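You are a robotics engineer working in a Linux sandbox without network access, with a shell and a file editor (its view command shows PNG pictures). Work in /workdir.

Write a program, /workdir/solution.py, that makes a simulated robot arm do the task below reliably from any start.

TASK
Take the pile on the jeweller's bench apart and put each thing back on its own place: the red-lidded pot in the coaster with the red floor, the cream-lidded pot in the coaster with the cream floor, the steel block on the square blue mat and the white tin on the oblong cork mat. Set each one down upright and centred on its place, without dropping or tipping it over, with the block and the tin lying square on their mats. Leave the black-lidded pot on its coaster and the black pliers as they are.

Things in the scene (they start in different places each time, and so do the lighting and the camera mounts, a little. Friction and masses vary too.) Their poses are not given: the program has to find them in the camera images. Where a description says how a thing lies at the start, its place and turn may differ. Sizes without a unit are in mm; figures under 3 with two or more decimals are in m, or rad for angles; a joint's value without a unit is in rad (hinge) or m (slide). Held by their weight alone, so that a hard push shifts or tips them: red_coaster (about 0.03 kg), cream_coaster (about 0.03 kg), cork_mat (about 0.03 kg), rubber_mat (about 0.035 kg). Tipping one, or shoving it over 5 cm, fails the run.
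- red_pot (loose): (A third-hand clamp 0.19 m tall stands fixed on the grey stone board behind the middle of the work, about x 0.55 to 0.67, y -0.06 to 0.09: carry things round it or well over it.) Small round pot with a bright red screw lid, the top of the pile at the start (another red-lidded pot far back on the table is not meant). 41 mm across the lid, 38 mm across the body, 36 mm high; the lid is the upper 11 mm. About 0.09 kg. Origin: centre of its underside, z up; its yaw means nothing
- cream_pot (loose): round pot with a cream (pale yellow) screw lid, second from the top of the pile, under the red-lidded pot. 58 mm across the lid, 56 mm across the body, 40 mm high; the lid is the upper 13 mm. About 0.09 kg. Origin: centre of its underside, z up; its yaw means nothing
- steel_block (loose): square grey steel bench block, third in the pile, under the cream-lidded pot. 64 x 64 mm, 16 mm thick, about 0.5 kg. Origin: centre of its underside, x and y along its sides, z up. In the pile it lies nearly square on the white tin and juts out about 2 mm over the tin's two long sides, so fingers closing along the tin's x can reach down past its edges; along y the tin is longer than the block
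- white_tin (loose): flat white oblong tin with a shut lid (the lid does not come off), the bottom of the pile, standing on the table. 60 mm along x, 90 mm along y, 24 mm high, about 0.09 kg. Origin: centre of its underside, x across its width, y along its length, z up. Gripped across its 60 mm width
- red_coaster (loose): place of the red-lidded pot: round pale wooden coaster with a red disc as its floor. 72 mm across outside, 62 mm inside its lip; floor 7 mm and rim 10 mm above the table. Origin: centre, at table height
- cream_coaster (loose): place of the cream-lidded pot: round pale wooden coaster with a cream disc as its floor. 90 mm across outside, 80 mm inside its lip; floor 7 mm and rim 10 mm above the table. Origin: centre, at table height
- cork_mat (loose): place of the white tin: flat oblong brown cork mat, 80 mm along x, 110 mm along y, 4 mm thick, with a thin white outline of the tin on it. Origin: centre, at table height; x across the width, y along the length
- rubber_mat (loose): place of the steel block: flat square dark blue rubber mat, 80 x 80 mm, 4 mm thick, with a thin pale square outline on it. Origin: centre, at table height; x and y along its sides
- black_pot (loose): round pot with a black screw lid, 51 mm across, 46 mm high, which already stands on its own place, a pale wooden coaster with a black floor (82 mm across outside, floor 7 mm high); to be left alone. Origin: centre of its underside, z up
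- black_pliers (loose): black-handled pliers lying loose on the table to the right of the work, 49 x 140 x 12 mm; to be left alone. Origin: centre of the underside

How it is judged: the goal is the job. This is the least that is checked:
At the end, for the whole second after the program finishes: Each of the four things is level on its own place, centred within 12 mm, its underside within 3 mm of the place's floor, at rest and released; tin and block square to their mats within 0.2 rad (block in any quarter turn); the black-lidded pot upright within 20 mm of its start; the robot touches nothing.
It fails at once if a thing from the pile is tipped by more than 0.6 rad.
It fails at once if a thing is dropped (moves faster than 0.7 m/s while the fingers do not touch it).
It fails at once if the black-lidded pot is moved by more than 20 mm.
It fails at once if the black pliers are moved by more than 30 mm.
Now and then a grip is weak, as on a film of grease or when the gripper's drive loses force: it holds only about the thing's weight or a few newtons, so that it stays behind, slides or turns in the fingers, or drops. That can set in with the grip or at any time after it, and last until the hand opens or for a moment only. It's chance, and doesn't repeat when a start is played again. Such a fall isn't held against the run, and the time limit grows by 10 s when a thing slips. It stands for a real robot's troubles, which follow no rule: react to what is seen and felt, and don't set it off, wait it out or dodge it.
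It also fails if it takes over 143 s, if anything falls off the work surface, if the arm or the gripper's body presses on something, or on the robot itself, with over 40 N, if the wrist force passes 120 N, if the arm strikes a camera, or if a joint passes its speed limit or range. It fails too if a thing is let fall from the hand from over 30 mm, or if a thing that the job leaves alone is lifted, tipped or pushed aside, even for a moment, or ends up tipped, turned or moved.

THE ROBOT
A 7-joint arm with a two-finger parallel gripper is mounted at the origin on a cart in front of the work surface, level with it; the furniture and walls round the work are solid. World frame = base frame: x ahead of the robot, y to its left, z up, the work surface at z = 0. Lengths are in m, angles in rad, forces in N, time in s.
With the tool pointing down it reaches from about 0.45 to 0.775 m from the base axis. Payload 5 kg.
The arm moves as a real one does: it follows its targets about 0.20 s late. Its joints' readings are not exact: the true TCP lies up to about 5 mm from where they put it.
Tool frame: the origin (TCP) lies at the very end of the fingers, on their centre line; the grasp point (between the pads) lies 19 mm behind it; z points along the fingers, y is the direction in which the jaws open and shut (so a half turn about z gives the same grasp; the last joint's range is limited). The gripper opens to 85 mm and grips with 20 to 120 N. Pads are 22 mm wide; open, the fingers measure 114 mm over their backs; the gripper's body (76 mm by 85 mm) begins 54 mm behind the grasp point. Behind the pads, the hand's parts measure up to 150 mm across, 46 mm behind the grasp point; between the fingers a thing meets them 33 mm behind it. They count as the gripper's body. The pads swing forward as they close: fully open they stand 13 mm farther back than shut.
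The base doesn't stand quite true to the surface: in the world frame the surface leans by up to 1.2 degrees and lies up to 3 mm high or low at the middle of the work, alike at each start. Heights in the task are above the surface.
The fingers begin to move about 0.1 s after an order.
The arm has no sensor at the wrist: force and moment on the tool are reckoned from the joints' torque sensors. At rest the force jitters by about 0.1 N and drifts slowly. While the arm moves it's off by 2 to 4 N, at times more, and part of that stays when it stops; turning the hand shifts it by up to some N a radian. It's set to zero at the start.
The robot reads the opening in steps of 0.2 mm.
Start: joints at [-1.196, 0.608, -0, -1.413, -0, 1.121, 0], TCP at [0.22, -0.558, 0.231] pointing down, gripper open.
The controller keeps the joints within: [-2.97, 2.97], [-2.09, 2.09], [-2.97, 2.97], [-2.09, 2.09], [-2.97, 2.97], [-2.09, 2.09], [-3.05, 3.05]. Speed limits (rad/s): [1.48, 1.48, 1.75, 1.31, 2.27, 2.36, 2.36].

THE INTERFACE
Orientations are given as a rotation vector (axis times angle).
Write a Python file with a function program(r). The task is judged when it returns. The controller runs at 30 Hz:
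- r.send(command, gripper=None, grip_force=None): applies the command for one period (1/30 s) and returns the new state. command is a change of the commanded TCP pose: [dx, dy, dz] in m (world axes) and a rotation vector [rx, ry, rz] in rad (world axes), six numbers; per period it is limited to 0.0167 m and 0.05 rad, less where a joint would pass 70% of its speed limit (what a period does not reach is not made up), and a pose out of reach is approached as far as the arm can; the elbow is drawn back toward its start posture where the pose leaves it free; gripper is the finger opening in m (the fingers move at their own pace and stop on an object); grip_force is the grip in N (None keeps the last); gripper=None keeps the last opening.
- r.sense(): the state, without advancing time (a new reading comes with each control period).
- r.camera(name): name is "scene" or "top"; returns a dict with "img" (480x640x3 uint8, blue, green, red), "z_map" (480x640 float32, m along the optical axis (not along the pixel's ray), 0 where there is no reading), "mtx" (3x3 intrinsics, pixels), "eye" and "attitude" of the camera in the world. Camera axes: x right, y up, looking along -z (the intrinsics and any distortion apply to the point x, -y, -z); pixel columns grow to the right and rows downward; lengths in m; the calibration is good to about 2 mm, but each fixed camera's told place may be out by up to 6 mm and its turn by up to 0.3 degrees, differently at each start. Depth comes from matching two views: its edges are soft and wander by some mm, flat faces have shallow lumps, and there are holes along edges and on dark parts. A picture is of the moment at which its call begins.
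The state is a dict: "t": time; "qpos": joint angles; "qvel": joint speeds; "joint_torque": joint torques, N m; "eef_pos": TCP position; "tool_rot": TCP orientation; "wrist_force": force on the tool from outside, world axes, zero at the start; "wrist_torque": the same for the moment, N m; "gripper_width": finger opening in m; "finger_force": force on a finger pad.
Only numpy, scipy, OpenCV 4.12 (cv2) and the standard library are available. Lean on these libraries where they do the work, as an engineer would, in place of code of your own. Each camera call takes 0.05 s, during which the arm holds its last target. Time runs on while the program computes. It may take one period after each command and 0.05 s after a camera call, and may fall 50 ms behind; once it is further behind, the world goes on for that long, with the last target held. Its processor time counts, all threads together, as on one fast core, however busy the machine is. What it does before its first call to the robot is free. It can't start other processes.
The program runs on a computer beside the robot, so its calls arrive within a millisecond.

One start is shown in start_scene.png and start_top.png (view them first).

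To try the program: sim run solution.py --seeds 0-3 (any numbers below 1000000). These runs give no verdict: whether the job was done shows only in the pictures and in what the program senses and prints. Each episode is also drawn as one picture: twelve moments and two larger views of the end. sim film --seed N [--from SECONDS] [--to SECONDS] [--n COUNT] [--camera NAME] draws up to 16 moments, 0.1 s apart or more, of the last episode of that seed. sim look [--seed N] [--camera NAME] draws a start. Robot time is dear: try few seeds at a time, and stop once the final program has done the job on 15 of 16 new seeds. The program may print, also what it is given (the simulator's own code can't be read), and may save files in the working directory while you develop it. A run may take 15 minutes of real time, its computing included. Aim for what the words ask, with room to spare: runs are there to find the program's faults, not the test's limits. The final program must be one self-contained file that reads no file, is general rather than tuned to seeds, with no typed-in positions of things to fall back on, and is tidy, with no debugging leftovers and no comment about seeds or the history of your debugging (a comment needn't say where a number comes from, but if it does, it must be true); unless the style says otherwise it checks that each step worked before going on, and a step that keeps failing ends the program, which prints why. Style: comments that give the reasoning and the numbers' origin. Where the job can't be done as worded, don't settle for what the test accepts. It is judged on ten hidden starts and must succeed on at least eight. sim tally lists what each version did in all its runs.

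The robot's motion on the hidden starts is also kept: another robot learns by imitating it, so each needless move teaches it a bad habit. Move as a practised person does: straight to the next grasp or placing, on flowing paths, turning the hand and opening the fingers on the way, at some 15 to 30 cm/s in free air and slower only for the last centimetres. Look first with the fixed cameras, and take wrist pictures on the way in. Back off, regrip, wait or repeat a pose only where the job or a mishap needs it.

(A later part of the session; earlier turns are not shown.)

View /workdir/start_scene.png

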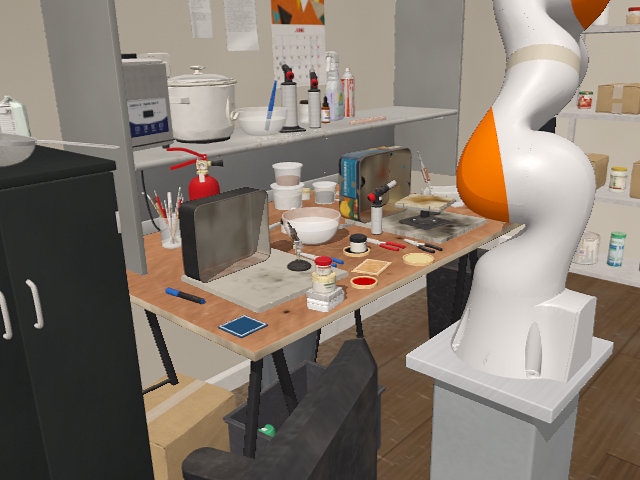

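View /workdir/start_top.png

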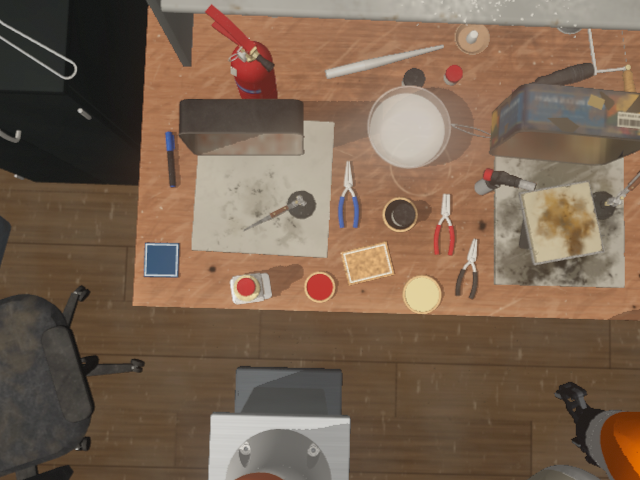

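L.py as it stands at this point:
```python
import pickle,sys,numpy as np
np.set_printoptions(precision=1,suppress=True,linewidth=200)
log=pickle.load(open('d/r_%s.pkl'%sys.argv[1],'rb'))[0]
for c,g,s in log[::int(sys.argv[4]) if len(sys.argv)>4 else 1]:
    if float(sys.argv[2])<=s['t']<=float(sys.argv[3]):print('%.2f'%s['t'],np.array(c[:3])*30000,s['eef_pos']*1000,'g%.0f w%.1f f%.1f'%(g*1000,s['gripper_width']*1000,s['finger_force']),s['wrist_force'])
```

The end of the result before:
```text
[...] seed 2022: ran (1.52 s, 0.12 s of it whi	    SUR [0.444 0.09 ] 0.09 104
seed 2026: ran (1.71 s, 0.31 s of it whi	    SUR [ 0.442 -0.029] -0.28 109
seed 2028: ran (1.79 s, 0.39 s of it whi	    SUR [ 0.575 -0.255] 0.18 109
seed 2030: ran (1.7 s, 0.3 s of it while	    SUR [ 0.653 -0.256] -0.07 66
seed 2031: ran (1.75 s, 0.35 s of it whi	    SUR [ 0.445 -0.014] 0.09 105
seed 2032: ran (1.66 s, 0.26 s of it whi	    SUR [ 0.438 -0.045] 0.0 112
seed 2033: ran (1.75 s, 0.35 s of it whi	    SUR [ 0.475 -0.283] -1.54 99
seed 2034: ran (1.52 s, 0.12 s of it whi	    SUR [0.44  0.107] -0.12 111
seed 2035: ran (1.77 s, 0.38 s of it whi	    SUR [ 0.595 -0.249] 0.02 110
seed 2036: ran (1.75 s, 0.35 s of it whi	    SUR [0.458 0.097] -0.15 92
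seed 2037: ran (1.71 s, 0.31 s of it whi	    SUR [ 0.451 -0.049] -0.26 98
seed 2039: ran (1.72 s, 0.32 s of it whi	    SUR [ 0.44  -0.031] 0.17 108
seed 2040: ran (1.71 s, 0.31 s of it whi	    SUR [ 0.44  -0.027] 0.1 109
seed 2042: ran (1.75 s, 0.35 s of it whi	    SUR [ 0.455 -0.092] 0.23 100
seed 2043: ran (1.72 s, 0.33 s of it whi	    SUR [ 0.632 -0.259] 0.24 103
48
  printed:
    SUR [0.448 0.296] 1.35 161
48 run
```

```bash
cd /workdir && for s in 2030 2006 2018 2016; do sim run dev.py --seeds $s > o$s.txt & done; wait; for s in 2030 2006 2018 2016; do grep -vE 'spot|hand |locate' o$s.txt; done; sim film --seed 1017 --from 22.9 --to 26.9 --n 16
```

```text
seed 2030: ran (32.25 s, 0.45 s of it while the program computed)
  peaks (forces smoothed over 0.04 s; joint_speed as a share of its limit): {'wrist_N': 29.93, 'joint_speed': 0.6}
  printed:
    3.73 grip red pot 0.0385 24.7311 0.085 [ 0.48 11.37  3.16] 0.0025
    6.09 touch red pot True [0.21 0.07 0.75] [ 476.39 -302.72   21.83] 0.0 0.0
    6.17 update cream pot 0.6222 [0. 0.] 0.0
    red pot: seen 3.0 mm and 0.00 rad off its place
    8.41 grip cream pot 0.0567 25.8123 0.085 [ 0.48 11.37  3.16] 0.0025
    11.78 touch cream pot True [-0.01 -0.26  1.22] [444.33 109.8   25.26] 0.0 0.0
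    11.86 update steel block 0.5062 [-0.6  0.3] 0.0
    cream pot: seen 2.2 mm and 0.00 rad off its place
    15.39 grip steel block 0.0632 33.1525 0.085 [ 0.38 11.33  3.15] 0.0021
    19.23 touch steel block True [-0.16 -0.35  1.48] [451.51 260.99  10.18] 0.0 0.0
    19.31 update white tin 0.7222 [-0.6  0.3] 0.0
    steel block: seen 0.0 mm and 0.00 rad off its place
    23.64 grip white tin 0.0607 30.4972 0.073 [ 0.38 11.33  3.15] 0.0021
    26.21 touch white tin True [ 0.25 -0.08  1.47] [ 443.38 -182.01   12.52] -0.0002 -0.25
    white tin: seen 1.5 mm and 0.05 rad off its place
    Done: all four things were seen standing on their places.
    27.71 end
    FINAL red pot (array([ 2.4, -1.5]), '') [ 476.12 -303.31]
    FINAL cream pot (array([ 1.8, -1.2]), '') [444.29 109.75]
    FINAL steel block (array([0., 0.]), np.float64(0.0)) [451.33 261.27]
    FINAL white tin (array([-1.5,  0. ]), np.float64(0.02)) [ 443.12 -181.84]
    tag 456352
seed 2030 drawn, picture: /workdir/pics/film_194_2030.png
1 run
seed 2006: ran (29.65 s, 0.45 s of it while the program computed)
  peaks (forces smoothed over 0.04 s; joint_speed as a share of its limit): {'wrist_N': 45.25, 'joint_speed': 0.53}
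  printed:
    3.40 grip red pot 0.0386 24.4792 0.085 [-3.62 12.09  2.02] -0.0018
    5.73 touch red pot True [ 0.02 -0.16 -0.21] [452.12 -85.51  19.63] 0.0 0.0
    5.82 update cream pot 0.454 [-0.3  0. ] 0.0
    red pot: seen 2.1 mm and 0.00 rad off its place
    7.85 grip cream pot 0.0567 24.9375 0.085 [-3.73 12.06  2.05] -0.0018
    10.68 touch cream pot True [-0.07 -0.67  6.06] [468.42 264.6   28.95] -0.0002 0.0
    10.77 update steel block 0.447 [0.3 0.3] 0.0
    cream pot: seen 4.5 mm and 0.00 rad off its place
    13.97 grip steel block 0.0633 31.1111 0.085 [-3.92 11.99  2.1 ] -0.0017
    16.70 touch steel block True [-0.12  0.21  0.34] [ 456.73 -317.72   -0.88] -0.0002 0.0
    16.78 update white tin 0.6694 [ 0.  -0.9] -0.01
    steel block: seen 0.0 mm and 0.02 rad off its place
    19.72 grip white tin 0.0611 28.6209 0.075 [-3.92 11.99  2.1 ] -0.0017
    23.22 touch white tin True [ 0.01 -0.04  0.54] [456.74 100.6   11.02] -0.0002 -0.1789
    white tin: seen 4.7 mm and 0.02 rad off its place
    Done: all four things were seen standing on their places.
    24.72 end
    FINAL red pot (array([ 2.1, -0.9]), '') [451.73 -85.98]
    FINAL cream pot (array([4.5, 0. ]), '') [468.13 264.96]
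    FINAL steel block (array([ 0. , -2.4]), np.float64(0.0)) [ 456.77 -318.3 ]
    FINAL white tin (array([ 1.5, -4.5]), np.float64(-0.07)) [456.71 100.54]
    tag 463329
seed 2006 drawn, picture: /workdir/pics/film_193_2006.png
1 run
seed 2018: ran (29.37 s, 0.38 s of it while the program computed)
  peaks (forces smoothed over 0.04 s; joint_speed as a share of its limit): {'wrist_N': 24.39, 'joint_speed': 0.6}
  printed:
    3.36 grip red pot 0.0386 24.5248 0.085 [-3.71 15.77  4.55] 0.0074
    5.69 touch red pot True [ 0.07 -0.06 -0.41] [ 447.97 -153.35   19.08] 0.0 0.0
    red pot: seen 4.7 mm and 0.00 rad off its place
    7.74 grip cream pot 0.0567 25.1849 0.085 [-3.71 15.77  4.55] 0.0074
    11.04 touch cream pot True [-0.03 -0.2  -1.41] [447.5  140.56  23.08] 0.0 0.0
    11.12 update steel block 0.5092 [-1.8 -2.1] 0.0
    cream pot: seen 2.1 mm and 0.00 rad off its place
    13.96 grip steel block 0.0633 30.8179 0.08 [-3.71 15.77  4.55] 0.0074
    17.76 touch steel block True [-0.17 -0.27 -1.65] [449.91 271.83   7.89] -0.0002 0.0
    17.84 update white tin 0.73 [ 0.6 -0.3] 0.01
    steel block: seen 1.3 mm and 0.00 rad off its place
    21.14 grip white tin 0.059 31.2283 0.0786 [-3.71 15.77  4.55] 0.0074
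    23.31 touch white tin True [-0.24  0.09 -0.15] [ 652.44 -262.78    7.82] -0.0002 0.0991
    white tin: seen 3.5 mm and 0.03 rad off its place
    Done: all four things were seen standing on their places.
    24.81 end
    FINAL red pot (array([ 1.5, -1.5]), '') [ 447.96 -153.45]
    FINAL cream pot (array([ 0.3, -0.3]), '') [447.51 140.81]
    FINAL steel block (array([-0.9,  0.9]), np.float64(0.0)) [450.07 272.06]
    FINAL white tin (array([-3. ,  1.5]), np.float64(0.03)) [ 653.1  -263.03]
    tag 446602
seed 2018 drawn, picture: /workdir/pics/film_192_2018.png
1 run
seed 2016: ran (31.02 s, 0.32 s of it while the program computed)
  peaks (forces smoothed over 0.04 s; joint_speed as a share of its limit): {'wrist_N': 24.6, 'joint_speed': 0.6}
  printed:
    3.52 grip red pot 0.0385 24.7442 0.085 [ 0.89 12.41  2.13] 0.0044
    6.99 touch red pot True [-0.04 -0.26  0.81] [456.77 129.06  27.37] 0.0 0.0
    7.08 update cream pot 0.6273 [-0.3  0.3] 0.0
    red pot: seen 1.5 mm and 0.00 rad off its place
    10.44 grip cream pot 0.0567 25.7925 0.085 [ 0.84 12.39  2.11] 0.0041
    14.47 touch cream pot True [-0.02 -0.27  0.67] [471.83 293.61  26.28] 0.0 0.0
    14.56 update steel block 0.4652 [-0.6  0.6] 0.0
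    cream pot: seen 2.7 mm and 0.00 rad off its place
    18.43 grip steel block 0.0632 33.8817 0.085 [ 0.84 12.42  1.84] 0.0043
    21.26 touch steel block True [-0.18 -0.23  0.92] [451.34 -27.95   5.35] 0.0 0.0
    21.34 update white tin 0.7051 [ 0.  -0.3] 0.0
    steel block: seen 0.0 mm and 0.01 rad off its place
    24.07 grip white tin 0.0588 33.4056 0.085 [ 0.84 12.42  1.84] 0.0043
    26.27 touch white tin True [0.19 0.08 1.24] [ 463.76 -318.14    6.54] 0.0 0.0
    white tin: seen 2.6 mm and 0.00 rad off its place
    Done: all four things were seen standing on their places.
    27.44 end
    FINAL red pot (array([1.5, 0. ]), '') [456.72 129.08]
    FINAL cream pot (array([ 2.7, -0.3]), '') [471.76 293.78]
    FINAL steel block (array([0., 0.]), np.float64(0.01)) [451.53 -27.69]
    FINAL white tin (array([ 1.5, -1.5]), np.float64(0.03)) [ 463.57 -318.2 ]
    tag 437081
seed 2016 drawn, picture: /workdir/pics/film_191_2016.png
1 run
picture: /workdir/pics/part_0_1017.png
```

View /workdir/pics/part_0_1017.png

View /workdir/pics/film_193_2006.png

```bash
cd /workdir && python3 L.py 456352 22.6 27 2; echo; python3 L.py 463329 12.8 14.3 2;echo;  python3 L.py 463329 18.8 20.3 2; python3 L.py 463329 22.9 24.0 2
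```

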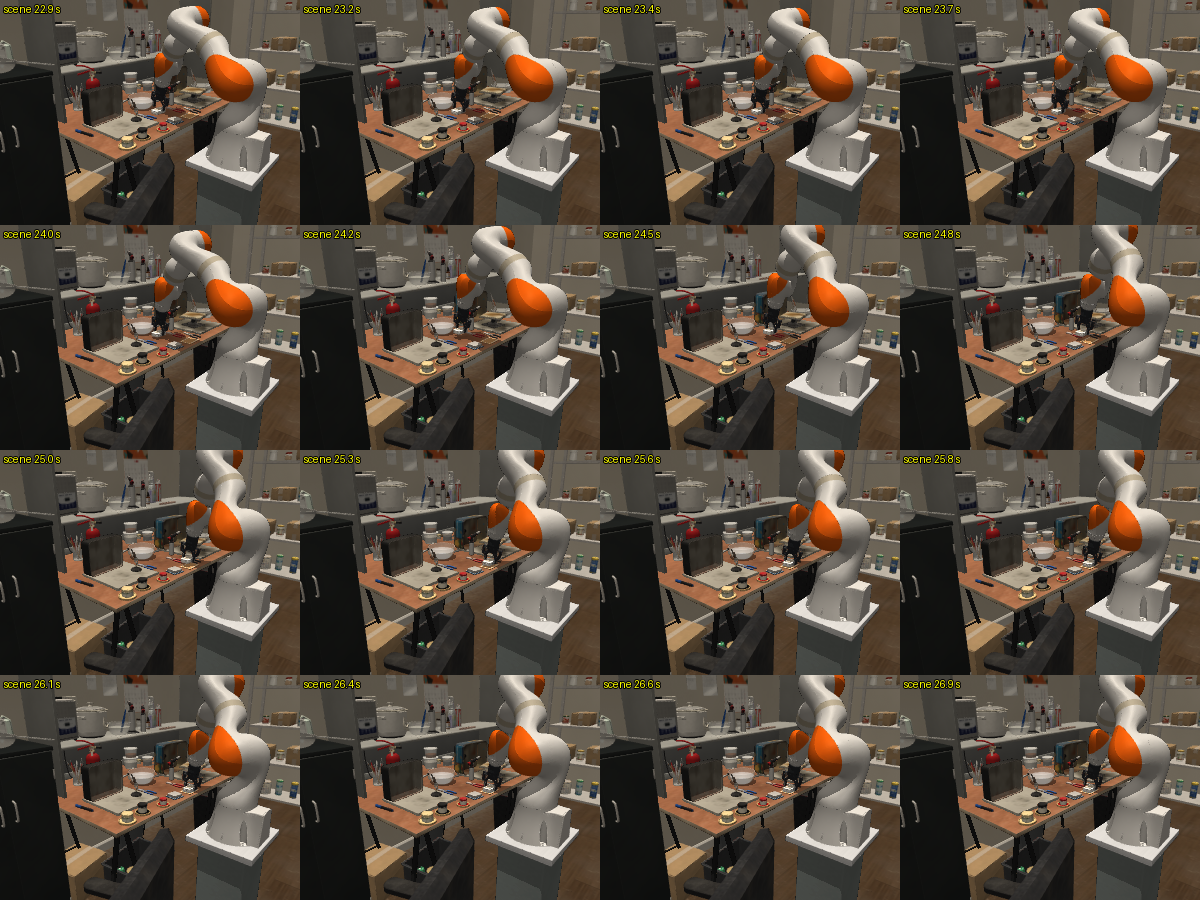

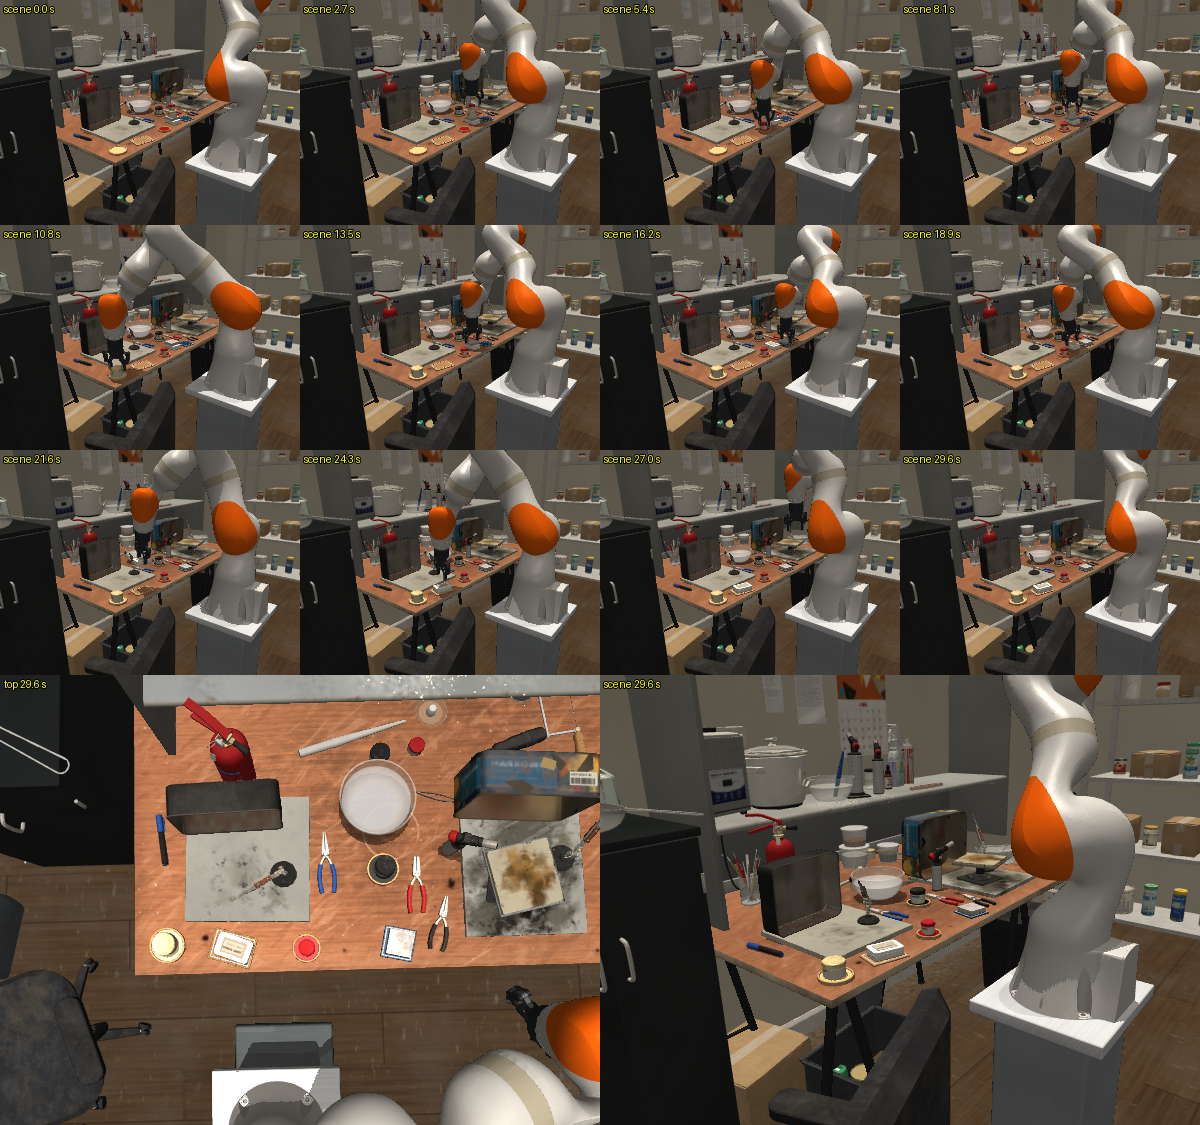

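```text
22.61 [  0.   -0.  -31.8] [ 653.7 -256.    33. ] g73 w73.1 f0.0 [-1.8  2.4 -0. ]
22.68 [  0.  -0. -30.] [ 653.8 -256.1   28.6] g73 w73.1 f0.0 [-1.5  1.9  0.6]
22.74 [  0.  -0. -30.] [ 653.9 -256.1   25.2] g73 w73.1 f0.0 [-1.8  2.4  0.3]
22.81 [  0.  -0. -30.] [ 654.  -256.2   22.4] g73 w73.1 f0.0 [-1.2  2.4  0.1]
22.88 [  0.   0. -30.] [ 654.  -256.2   20. ] g73 w73.1 f0.0 [-1.2  2.2 -0. ]
22.94 [  0.   0. -30.] [ 654.  -256.2   17.7] g73 w73.1 f0.0 [-1.5  2.5  0. ]
23.01 [  0.   0. -30.] [ 654.  -256.2   15.6] g73 w73.1 f0.0 [-1.7  2.1  0.2]
23.07 [  0.   0. -30.] [ 654.  -256.2   13.6] g73 w73.1 f0.0 [-1.7  2.1 -0. ]
23.14 [  0.    0.  -25.1] [ 654.  -256.2   11.5] g73 w73.1 f0.0 [-1.7  2.3 -0.5]
23.21 [0. 0. 0.] [ 654.  -256.2    9.5] g73 w73.1 f0.0 [-1.7  2.3 -0.3]
23.27 [0. 0. 0.] [ 654.  -256.2    7.9] g73 w73.1 f0.0 [-1.6  2.4 -0.8]
23.39 [0. 0. 0.] [ 654.  -256.2    6.5] g0 w73.1 f0.0 [-2.   2.  -0.3]
23.51 [0. 0. 0.] [ 654.  -256.2    6. ] g0 w67.2 f0.0 [-2.2  2.1 -0.3]
23.57 [0. 0. 0.] [ 654.3 -256.3    6.2] g0 w60.7 f29.8 [-4.4  2.6 12.9]
23.64 [0. 0. 0.] [ 654.4 -256.4    6.3] g0 w60.7 f30.5 [-4.   2.7 11.4]
23.71 [ 0.   0.  75.3] [ 654.4 -256.4    6.3] g0 w60.7 f30.3 [-3.5  2.4 10.1]
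23.77 [ -0.    0.  135.8] [ 654.1 -256.3    6.8] g0 w60.6 f31.8 [-2.   1.9 -2.1]
23.84 [ -0.    0.  195.9] [ 653.8 -256.2    9.2] g0 w60.6 f31.8 [-2.6  1.9 -2.4]
23.91 [ -1.    0.4 255.7] [ 653.8 -256.2   14.7] g0 w60.6 f31.8 [-1.9  1.8 -3. ]
23.98 [ -9.5   3.3 221.6] [ 653.8 -256.2   23.6] g0 w60.6 f31.8 [-2.   1.7 -2.8]
24.04 [-33.7  11.9 157.3] [ 653.9 -256.3   35.6] g0 w60.6 f31.8 [-1.9  1.4 -1.9]
24.11 [-62.9  22.2  85. ] [ 653.6 -256.3   48.6] g0 w60.6 f31.8 [-1.5  2.  -0.4]
24.18 [-104.3   36.8   38.4] [ 652.5 -255.8   60.5] g0 w60.6 f31.8 [-0.7  1.6  0.4]
24.24 [-165.7   58.4   -7.1] [ 649.8 -254.8   69.7] g0 w60.6 f31.8 [-0.3  1.2  0.4]
24.31 [-211.4   74.5  -38.9] [ 645.  -253.1   76. ] g0 w60.6 f31.8 [-0.3  1.2  0.5]
24.38 [-219.6   77.4  -46.6] [ 637.4 -250.4   79.3] g0 w60.6 f31.8 [-0.5  1.6  0.3]
24.44 [-227.7   80.2  -49. ] [ 627.2 -246.8   80. ] g0 w60.6 f31.8 [0.1 2.3 0.3]
24.51 [-235.8   83.1  -50.8] [ 615.  -242.5   79. ] g0 w60.6 f31.8 [-0.2  2.7  0.2]
24.57 [-243.6   85.9  -52.4] [ 601.5 -237.8   76.9] g0 w60.6 f31.8 [ 0.   2.4 -0.2]
24.64 [-250.9   88.4  -54. ] [ 586.9 -232.8   74.1] g0 w60.6 f31.8 [ 0.2  2.5 -0.9]
24.71 [-257.1   90.6  -55.3] [ 571.6 -227.5   71. ] g0 w60.6 f31.8 [-0.5  2.9 -0.5]
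24.77 [-258.8   91.2  -55.7] [ 555.6 -222.    67.6] g0 w60.6 f31.8 [-0.5  2.   0.1]
24.84 [-258.7   91.2  -56.1] [ 539.1 -216.2   64.1] g0 w60.6 f31.8 [-0.6  1.6  0. ]
24.91 [-241.3   85.   -58.4] [ 522.2 -210.4   60.4] g0 w60.6 f31.8 [-0.6  1.4 -0.2]
24.98 [-178.7   63.   -70.5] [ 505.3 -204.5   56.7] g0 w60.6 f31.8 [-1.7  1.8  0.7]
25.04 [-106.9   37.7  -93.1] [ 489.  -198.7   52.8] g0 w60.6 f31.8 [-1.5  2.3 -0.5]
25.11 [-50.   17.6 -98.4] [ 474.9 -193.7   48.5] g0 w60.6 f31.8 [-1.8  2.6 -0.8]
25.18 [-19.7   6.9 -75.3] [ 463.8 -189.7   43.5] g0 w60.6 f31.8 [-2.2  2.2 -0.9]
25.24 [ -7.5   2.6 -44. ] [ 456.  -186.9   38. ] g0 w60.6 f31.8 [-2.8  1.9 -1.1]
25.31 [ -4.    1.4 -31. ] [ 451.  -184.9   33. ] g0 w60.6 f31.8 [-2.5  2.  -0.4]
25.38 [ -2.6   0.9 -24.2] [ 447.9 -183.7   28.8] g0 w60.6 f31.8 [-2.7  1.8 -0.3]
25.44 [ -1.7   0.6 -19.4] [ 446.1 -183.    25.5] g0 w60.6 f31.8 [-2.4  2.  -0.1]
25.51 [ -1.3   0.4 -16.4] [ 445.1 -182.6   23. ] g0 w60.6 f31.8 [-2.6  1.4 -0.3]
25.57 [ -1.    0.3 -14.3] [ 444.5 -182.4   21. ] g0 w60.6 f31.8 [-2.3  1.3 -0.1]
25.64 [ -0.8   0.3 -12.5] [ 444.1 -182.3   19.4] g0 w60.6 f31.8 [-1.8  1.1 -0.3]
25.71 [ -0.6   0.2 -10.9] [ 443.8 -182.2   18.1] g0 w60.6 f31.8 [-1.7  1.1 -0.4]
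25.77 [ -0.5   0.2 -10. ] [ 443.7 -182.1   17. ] g0 w60.6 f31.8 [-1.6  1.  -0.6]
25.84 [-0.5  0.2 -9.5] [ 443.6 -182.1   16.1] g0 w60.6 f31.8 [-1.8  0.8 -0.6]
25.91 [-0.4  0.1 -8.3] [ 443.5 -182.1   15.3] g0 w60.6 f31.8 [-1.7  0.8 -0.6]
25.98 [-0.4  0.1 -8.1] [ 443.5 -182.    14.6] g0 w60.6 f31.8 [-1.8  1.  -0.6]
26.04 [-0.3  0.1 -7.2] [ 443.4 -182.    13.9] g0 w60.6 f31.8 [-2.1  1.2 -1. ]
26.11 [-0.3  0.1 -7.2] [ 443.4 -182.    13.3] g0 w60.6 f31.8 [-1.6  1.4 -0.9]
26.18 [-0.2  0.1 -7. ] [ 443.4 -182.    12.8] g0 w60.6 f31.8 [-1.7  1.4 -0.9]
26.24 [ 0.   0.  52.4] [ 443.4 -182.    12.4] g62 w60.6 f35.3 [-8.8  2.9 24.1]
26.31 [0. 0. 0.] [ 443.5 -182.    12.3] g62 w60.6 f35.6 [-9.8  4.1 27.8]
26.38 [0. 0. 0.] [ 443.4 -182.    12.3] g64 w61.8 f9.1 [-1.5  1.1 -1.2]
26.44 [0. 0. 0.] [ 443.3 -182.    12.5] g66 w63.2 f0.0 [-1.5  1.1 -0.2]
26.51 [0. 0. 0.] [ 443.4 -182.    12.6] g67 w64.7 f0.0 [-1.3  1.2 -0.3]
26.57 [0. 0. 0.] [ 443.3 -182.    12.7] g69 w66.3 f0.0 [-1.4  1.1 -0.3]
26.64 [0. 0. 0.] [ 443.3 -182.    12.8] g70 w67.9 f0.0 [-1.5  1.  -0.1]
26.71 [0. 0. 0.] [ 443.4 -182.    12.8] g72 w69.3 f0.0 [-1.4  1.1 -0.3]
26.77 [ 0.  -0.  47.2] [ 443.4 -182.    12.8] g72 w70.8 f0.0 [-1.4  1.3 -0.2]
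26.84 [  0.    0.  105.7] [ 443.3 -182.    13. ] g72 w71.7 f0.0 [-1.3  1.5 -1. ]
26.91 [  0.    0.  165.6] [ 443.3 -182.    14.6] g72 w71.7 f0.0 [-1.4  1.9 -1.5]
26.98 [  0.    0.  225.7] [ 443.3 -181.9   18.7] g72 w71.7 f0.0 [-1.2  1.7 -1.6]

12.80 [  38.  -275.8  -12.4] [ 477.2 -121.1   53.3] g85 w84.9 f0.0 [-1.  -0.7 -0.2]
12.87 [  30.7 -223.   -22.6] [ 479.8 -139.5   52.6] g85 w84.9 f0.0 [-2.3  0.4 -0.3]
12.93 [  21.5 -156.1  -51.5] [ 482.3 -157.6   51.8] g85 w84.9 f0.0 [-1.9 -0.4  0.4]
13.00 [ 12.5 -90.6 -84.4] [ 484.4 -174.1   50.5] g85 w84.9 f0.0 [-1.4 -1.2  0.4]
13.07 [   5.8  -42.3 -100.3] [ 486.1 -188.    48.2] g85 w84.9 f0.0 [-1.5 -1.7  1.3]
13.13 [  2.3 -16.8 -79.1] [ 487.3 -198.4   44.5] g85 w84.9 f0.0 [-2.5 -1.9  1.1]
13.20 [  1.1  -8.2 -59.4] [ 488.1 -205.6   39.7] g85 w84.9 f0.0 [-1.5 -1.5  0.8]
13.27 [  0.7  -4.9 -44.1] [ 488.5 -210.1   34.7] g85 w84.9 f0.0 [-1.1 -0.8  0.5]
13.33 [  0.5  -3.4 -32.9] [ 488.8 -212.9   30.1] g85 w84.9 f0.0 [-0.7 -0.7 -0.1]
13.40 [0. 0. 0.] [ 488.9 -214.5   26.2] g85 w84.9 f0.0 [-1.   0.1 -0.7]
13.47 [0. 0. 0.] [ 489.  -215.5   23.4] g85 w84.9 f0.0 [-1.4 -0.1 -0.7]
13.53 [0. 0. 0.] [ 489.  -216.    21.7] g85 w84.9 f0.0 [-1.5  0.2 -0.4]
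13.65 [0. 0. 0.] [ 489.1 -216.5   20.3] g0 w84.9 f0.0 [-1.7 -0.2 -0.1]
13.77 [0. 0. 0.] [ 489.1 -216.6   19.8] g0 w79.5 f0.0 [-1.7 -0.2  0.1]
13.83 [0. 0. 0.] [ 489.1 -216.7   19.7] g0 w70.5 f0.0 [-1.7 -0.   0. ]
13.90 [0. 0. 0.] [ 489.2 -216.7   19.8] g0 w63.3 f30.1 [-2.6  0.3 14.1]
13.97 [0. 0. 0.] [ 489.3 -216.8   19.9] g0 w63.3 f31.1 [-3.4  0.9 11.4]
14.03 [-0.8 -2.6 74.8] [ 489.3 -216.8   19.9] g0 w63.3 f30.9 [-2.8  0.4  8.9]
14.10 [ -2.8  -8.8 134.8] [ 489.1 -216.7   20.4] g0 w63.2 f34.5 [-1.5  0.  -7.1]
14.17 [-11.4 -35.7 153.4] [ 488.8 -216.7   22.9] g0 w63.2 f34.5 [-1.6 -0.2 -8. ]
14.23 [-20.8 -65.1  81.7] [ 488.7 -217.2   28.2] g0 w63.2 f34.5 [-1.6  0.8 -6.4]
14.30 [ -33.5 -104.8   35.4] [ 488.4 -218.6   35. ] g0 w63.2 f34.5 [-1.5  1.2 -5.4]

18.82 [  0.5   1.6 -30. ] [ 486.9 -219.7   20.7] g75 w75.0 f0.0 [-1.4 -0.6 -1. ]
18.88 [  0.4   1.3 -30. ] [ 487.  -219.3   18.3] g75 w75.0 f0.0 [-1.7 -0.5 -1.1]
18.95 [  0.3   1.  -30. ] [ 487.1 -219.    16. ] g75 w75.0 f0.0 [-1.7 -0.2 -0.7]
19.02 [  0.2   0.8 -30. ] [ 487.2 -218.8   13.9] g75 w75.0 f0.0 [-1.6 -0.7 -0.9]
19.08 [  0.2   0.7 -30. ] [ 487.2 -218.6   11.8] g75 w75.0 f0.0 [-1.5 -0.5 -1.2]
19.15 [  0.2   0.6 -30. ] [ 487.3 -218.5    9.7] g75 w75.0 f0.0 [-1.6 -0.3 -0.9]
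19.22 [  0.1   0.4 -19.4] [ 487.3 -218.5    7.7] g75 w75.0 f0.0 [-2.1 -0.2 -0.5]
19.28 [0. 0. 0.] [ 487.3 -218.4    5.8] g75 w75.0 f0.0 [-2.1 -0.1 -0.9]
19.35 [0. 0. 0.] [ 487.3 -218.3    4.3] g75 w75.0 f0.0 [-1.8 -0.1 -0.9]
19.47 [0. 0. 0.] [ 487.3 -218.3    2.9] g0 w75.0 f0.0 [-1.9  0.1 -0.3]
19.58 [0. 0. 0.] [ 487.3 -218.3    2.4] g0 w69.3 f0.0 [-2.   0.1 -0.4]
19.65 [0. 0. 0.] [ 487.4 -218.3    2.4] g0 w61.2 f28.0 [-5.8  4.5 27.3]
19.72 [0. 0. 0.] [ 487.4 -218.3    2.6] g0 w61.1 f28.6 [-5.6  3.5 19.2]
19.78 [-0.8  1.8 75.2] [ 487.4 -218.3    2.6] g0 w61.1 f28.7 [-5.3  3.4 17.7]
19.85 [ -2.5   5.9 135.5] [ 487.4 -218.2    3.1] g0 w60.9 f31.9 [-2.1  0.2 -3. ]
19.92 [-11.6  27.1 193.2] [ 487.2 -218.1    5.6] g0 w60.9 f31.9 [-2.   0.  -3.7]
19.98 [-28.9  68.  157.4] [ 486.9 -217.7   11.1] g0 w60.9 f31.9 [-2.  -0.2 -3.8]
20.05 [-52.5 124.1 135.2] [ 486.6 -216.6   19.4] g0 w60.9 f31.9 [-2.3 -1.3 -3. ]
20.12 [-81.8 196.2 133.1] [ 485.5 -213.8   28.7] g0 w60.9 f31.9 [-1.6 -2.4 -2. ]
20.18 [-91.9 228.7 132.8] [ 483.4 -208.4   38.1] g0 w60.9 f31.9 [-1.4 -2.6 -2. ]
20.25 [-86.7 231.7 131.2] [ 479.9 -199.6   47.4] g0 w60.9 f31.9 [-0.8 -1.3 -0.7]
22.92 [ 0.   0.  -7.5] [456.7 100.6  13.4] g0 w60.9 f31.9 [-2.6 -3.3 -1.8]
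22.98 [ 0.   0.  -7.1] [456.7 100.6  12.8] g0 w60.9 f31.9 [-2.6 -3.2 -1.7]
23.05 [ 0.  0. -7.] [456.7 100.6  12.3] g0 w60.9 f31.9 [-2.8 -3.4 -1.9]
23.12 [ 0.  0. -7.] [456.7 100.6  11.7] g0 w60.9 f32.0 [-2.8 -3.5 -1.6]
23.18 [ 0.  0. -7.] [456.7 100.6  11.3] g0 w60.9 f32.1 [-3.  -4.   0.3]
23.25 [ 0.   0.  51.1] [456.8 100.6  10.8] g62 w60.9 f34.5 [-8.  -4.  19.3]
23.32 [0. 0. 0.] [456.8 100.6  10.8] g63 w60.9 f34.9 [-9.6 -4.1 23.3]
23.38 [0. 0. 0.] [456.8 100.6  10.8] g64 w62.1 f6.7 [-2.6 -3.4 -0.9]
23.45 [0. 0. 0.] [456.7 100.6  11. ] g66 w63.5 f0.0 [-2.8 -3.4 -0.6]
23.52 [0. 0. 0.] [456.7 100.6  11.1] g67 w65.1 f0.0 [-2.8 -3.6 -0.6]
23.58 [0. 0. 0.] [456.7 100.6  11.2] g69 w66.6 f0.0 [-2.7 -3.5 -0.5]
23.65 [0. 0. 0.] [456.7 100.6  11.3] g71 w68.2 f0.0 [-2.6 -3.6 -0.7]
23.72 [0. 0. 0.] [456.7 100.6  11.3] g72 w69.6 f0.0 [-2.8 -3.6 -0.6]
23.78 [ 0.   0.  47.3] [456.7 100.6  11.3] g72 w71.2 f0.0 [-2.8 -3.6 -0.6]
23.85 [  0.    0.  105.8] [456.7 100.6  11.5] g72 w72.0 f0.0 [-2.9 -3.8 -1.6]
23.92 [  0.    0.  165.7] [456.6 100.6  13.1] g72 w72.0 f0.0 [-3.2 -3.6 -1.6]
23.98 [  0.    0.  225.7] [456.6 100.6  17.2] g72 w72.0 f0.0 [-3.4 -3.1 -2. ]
```

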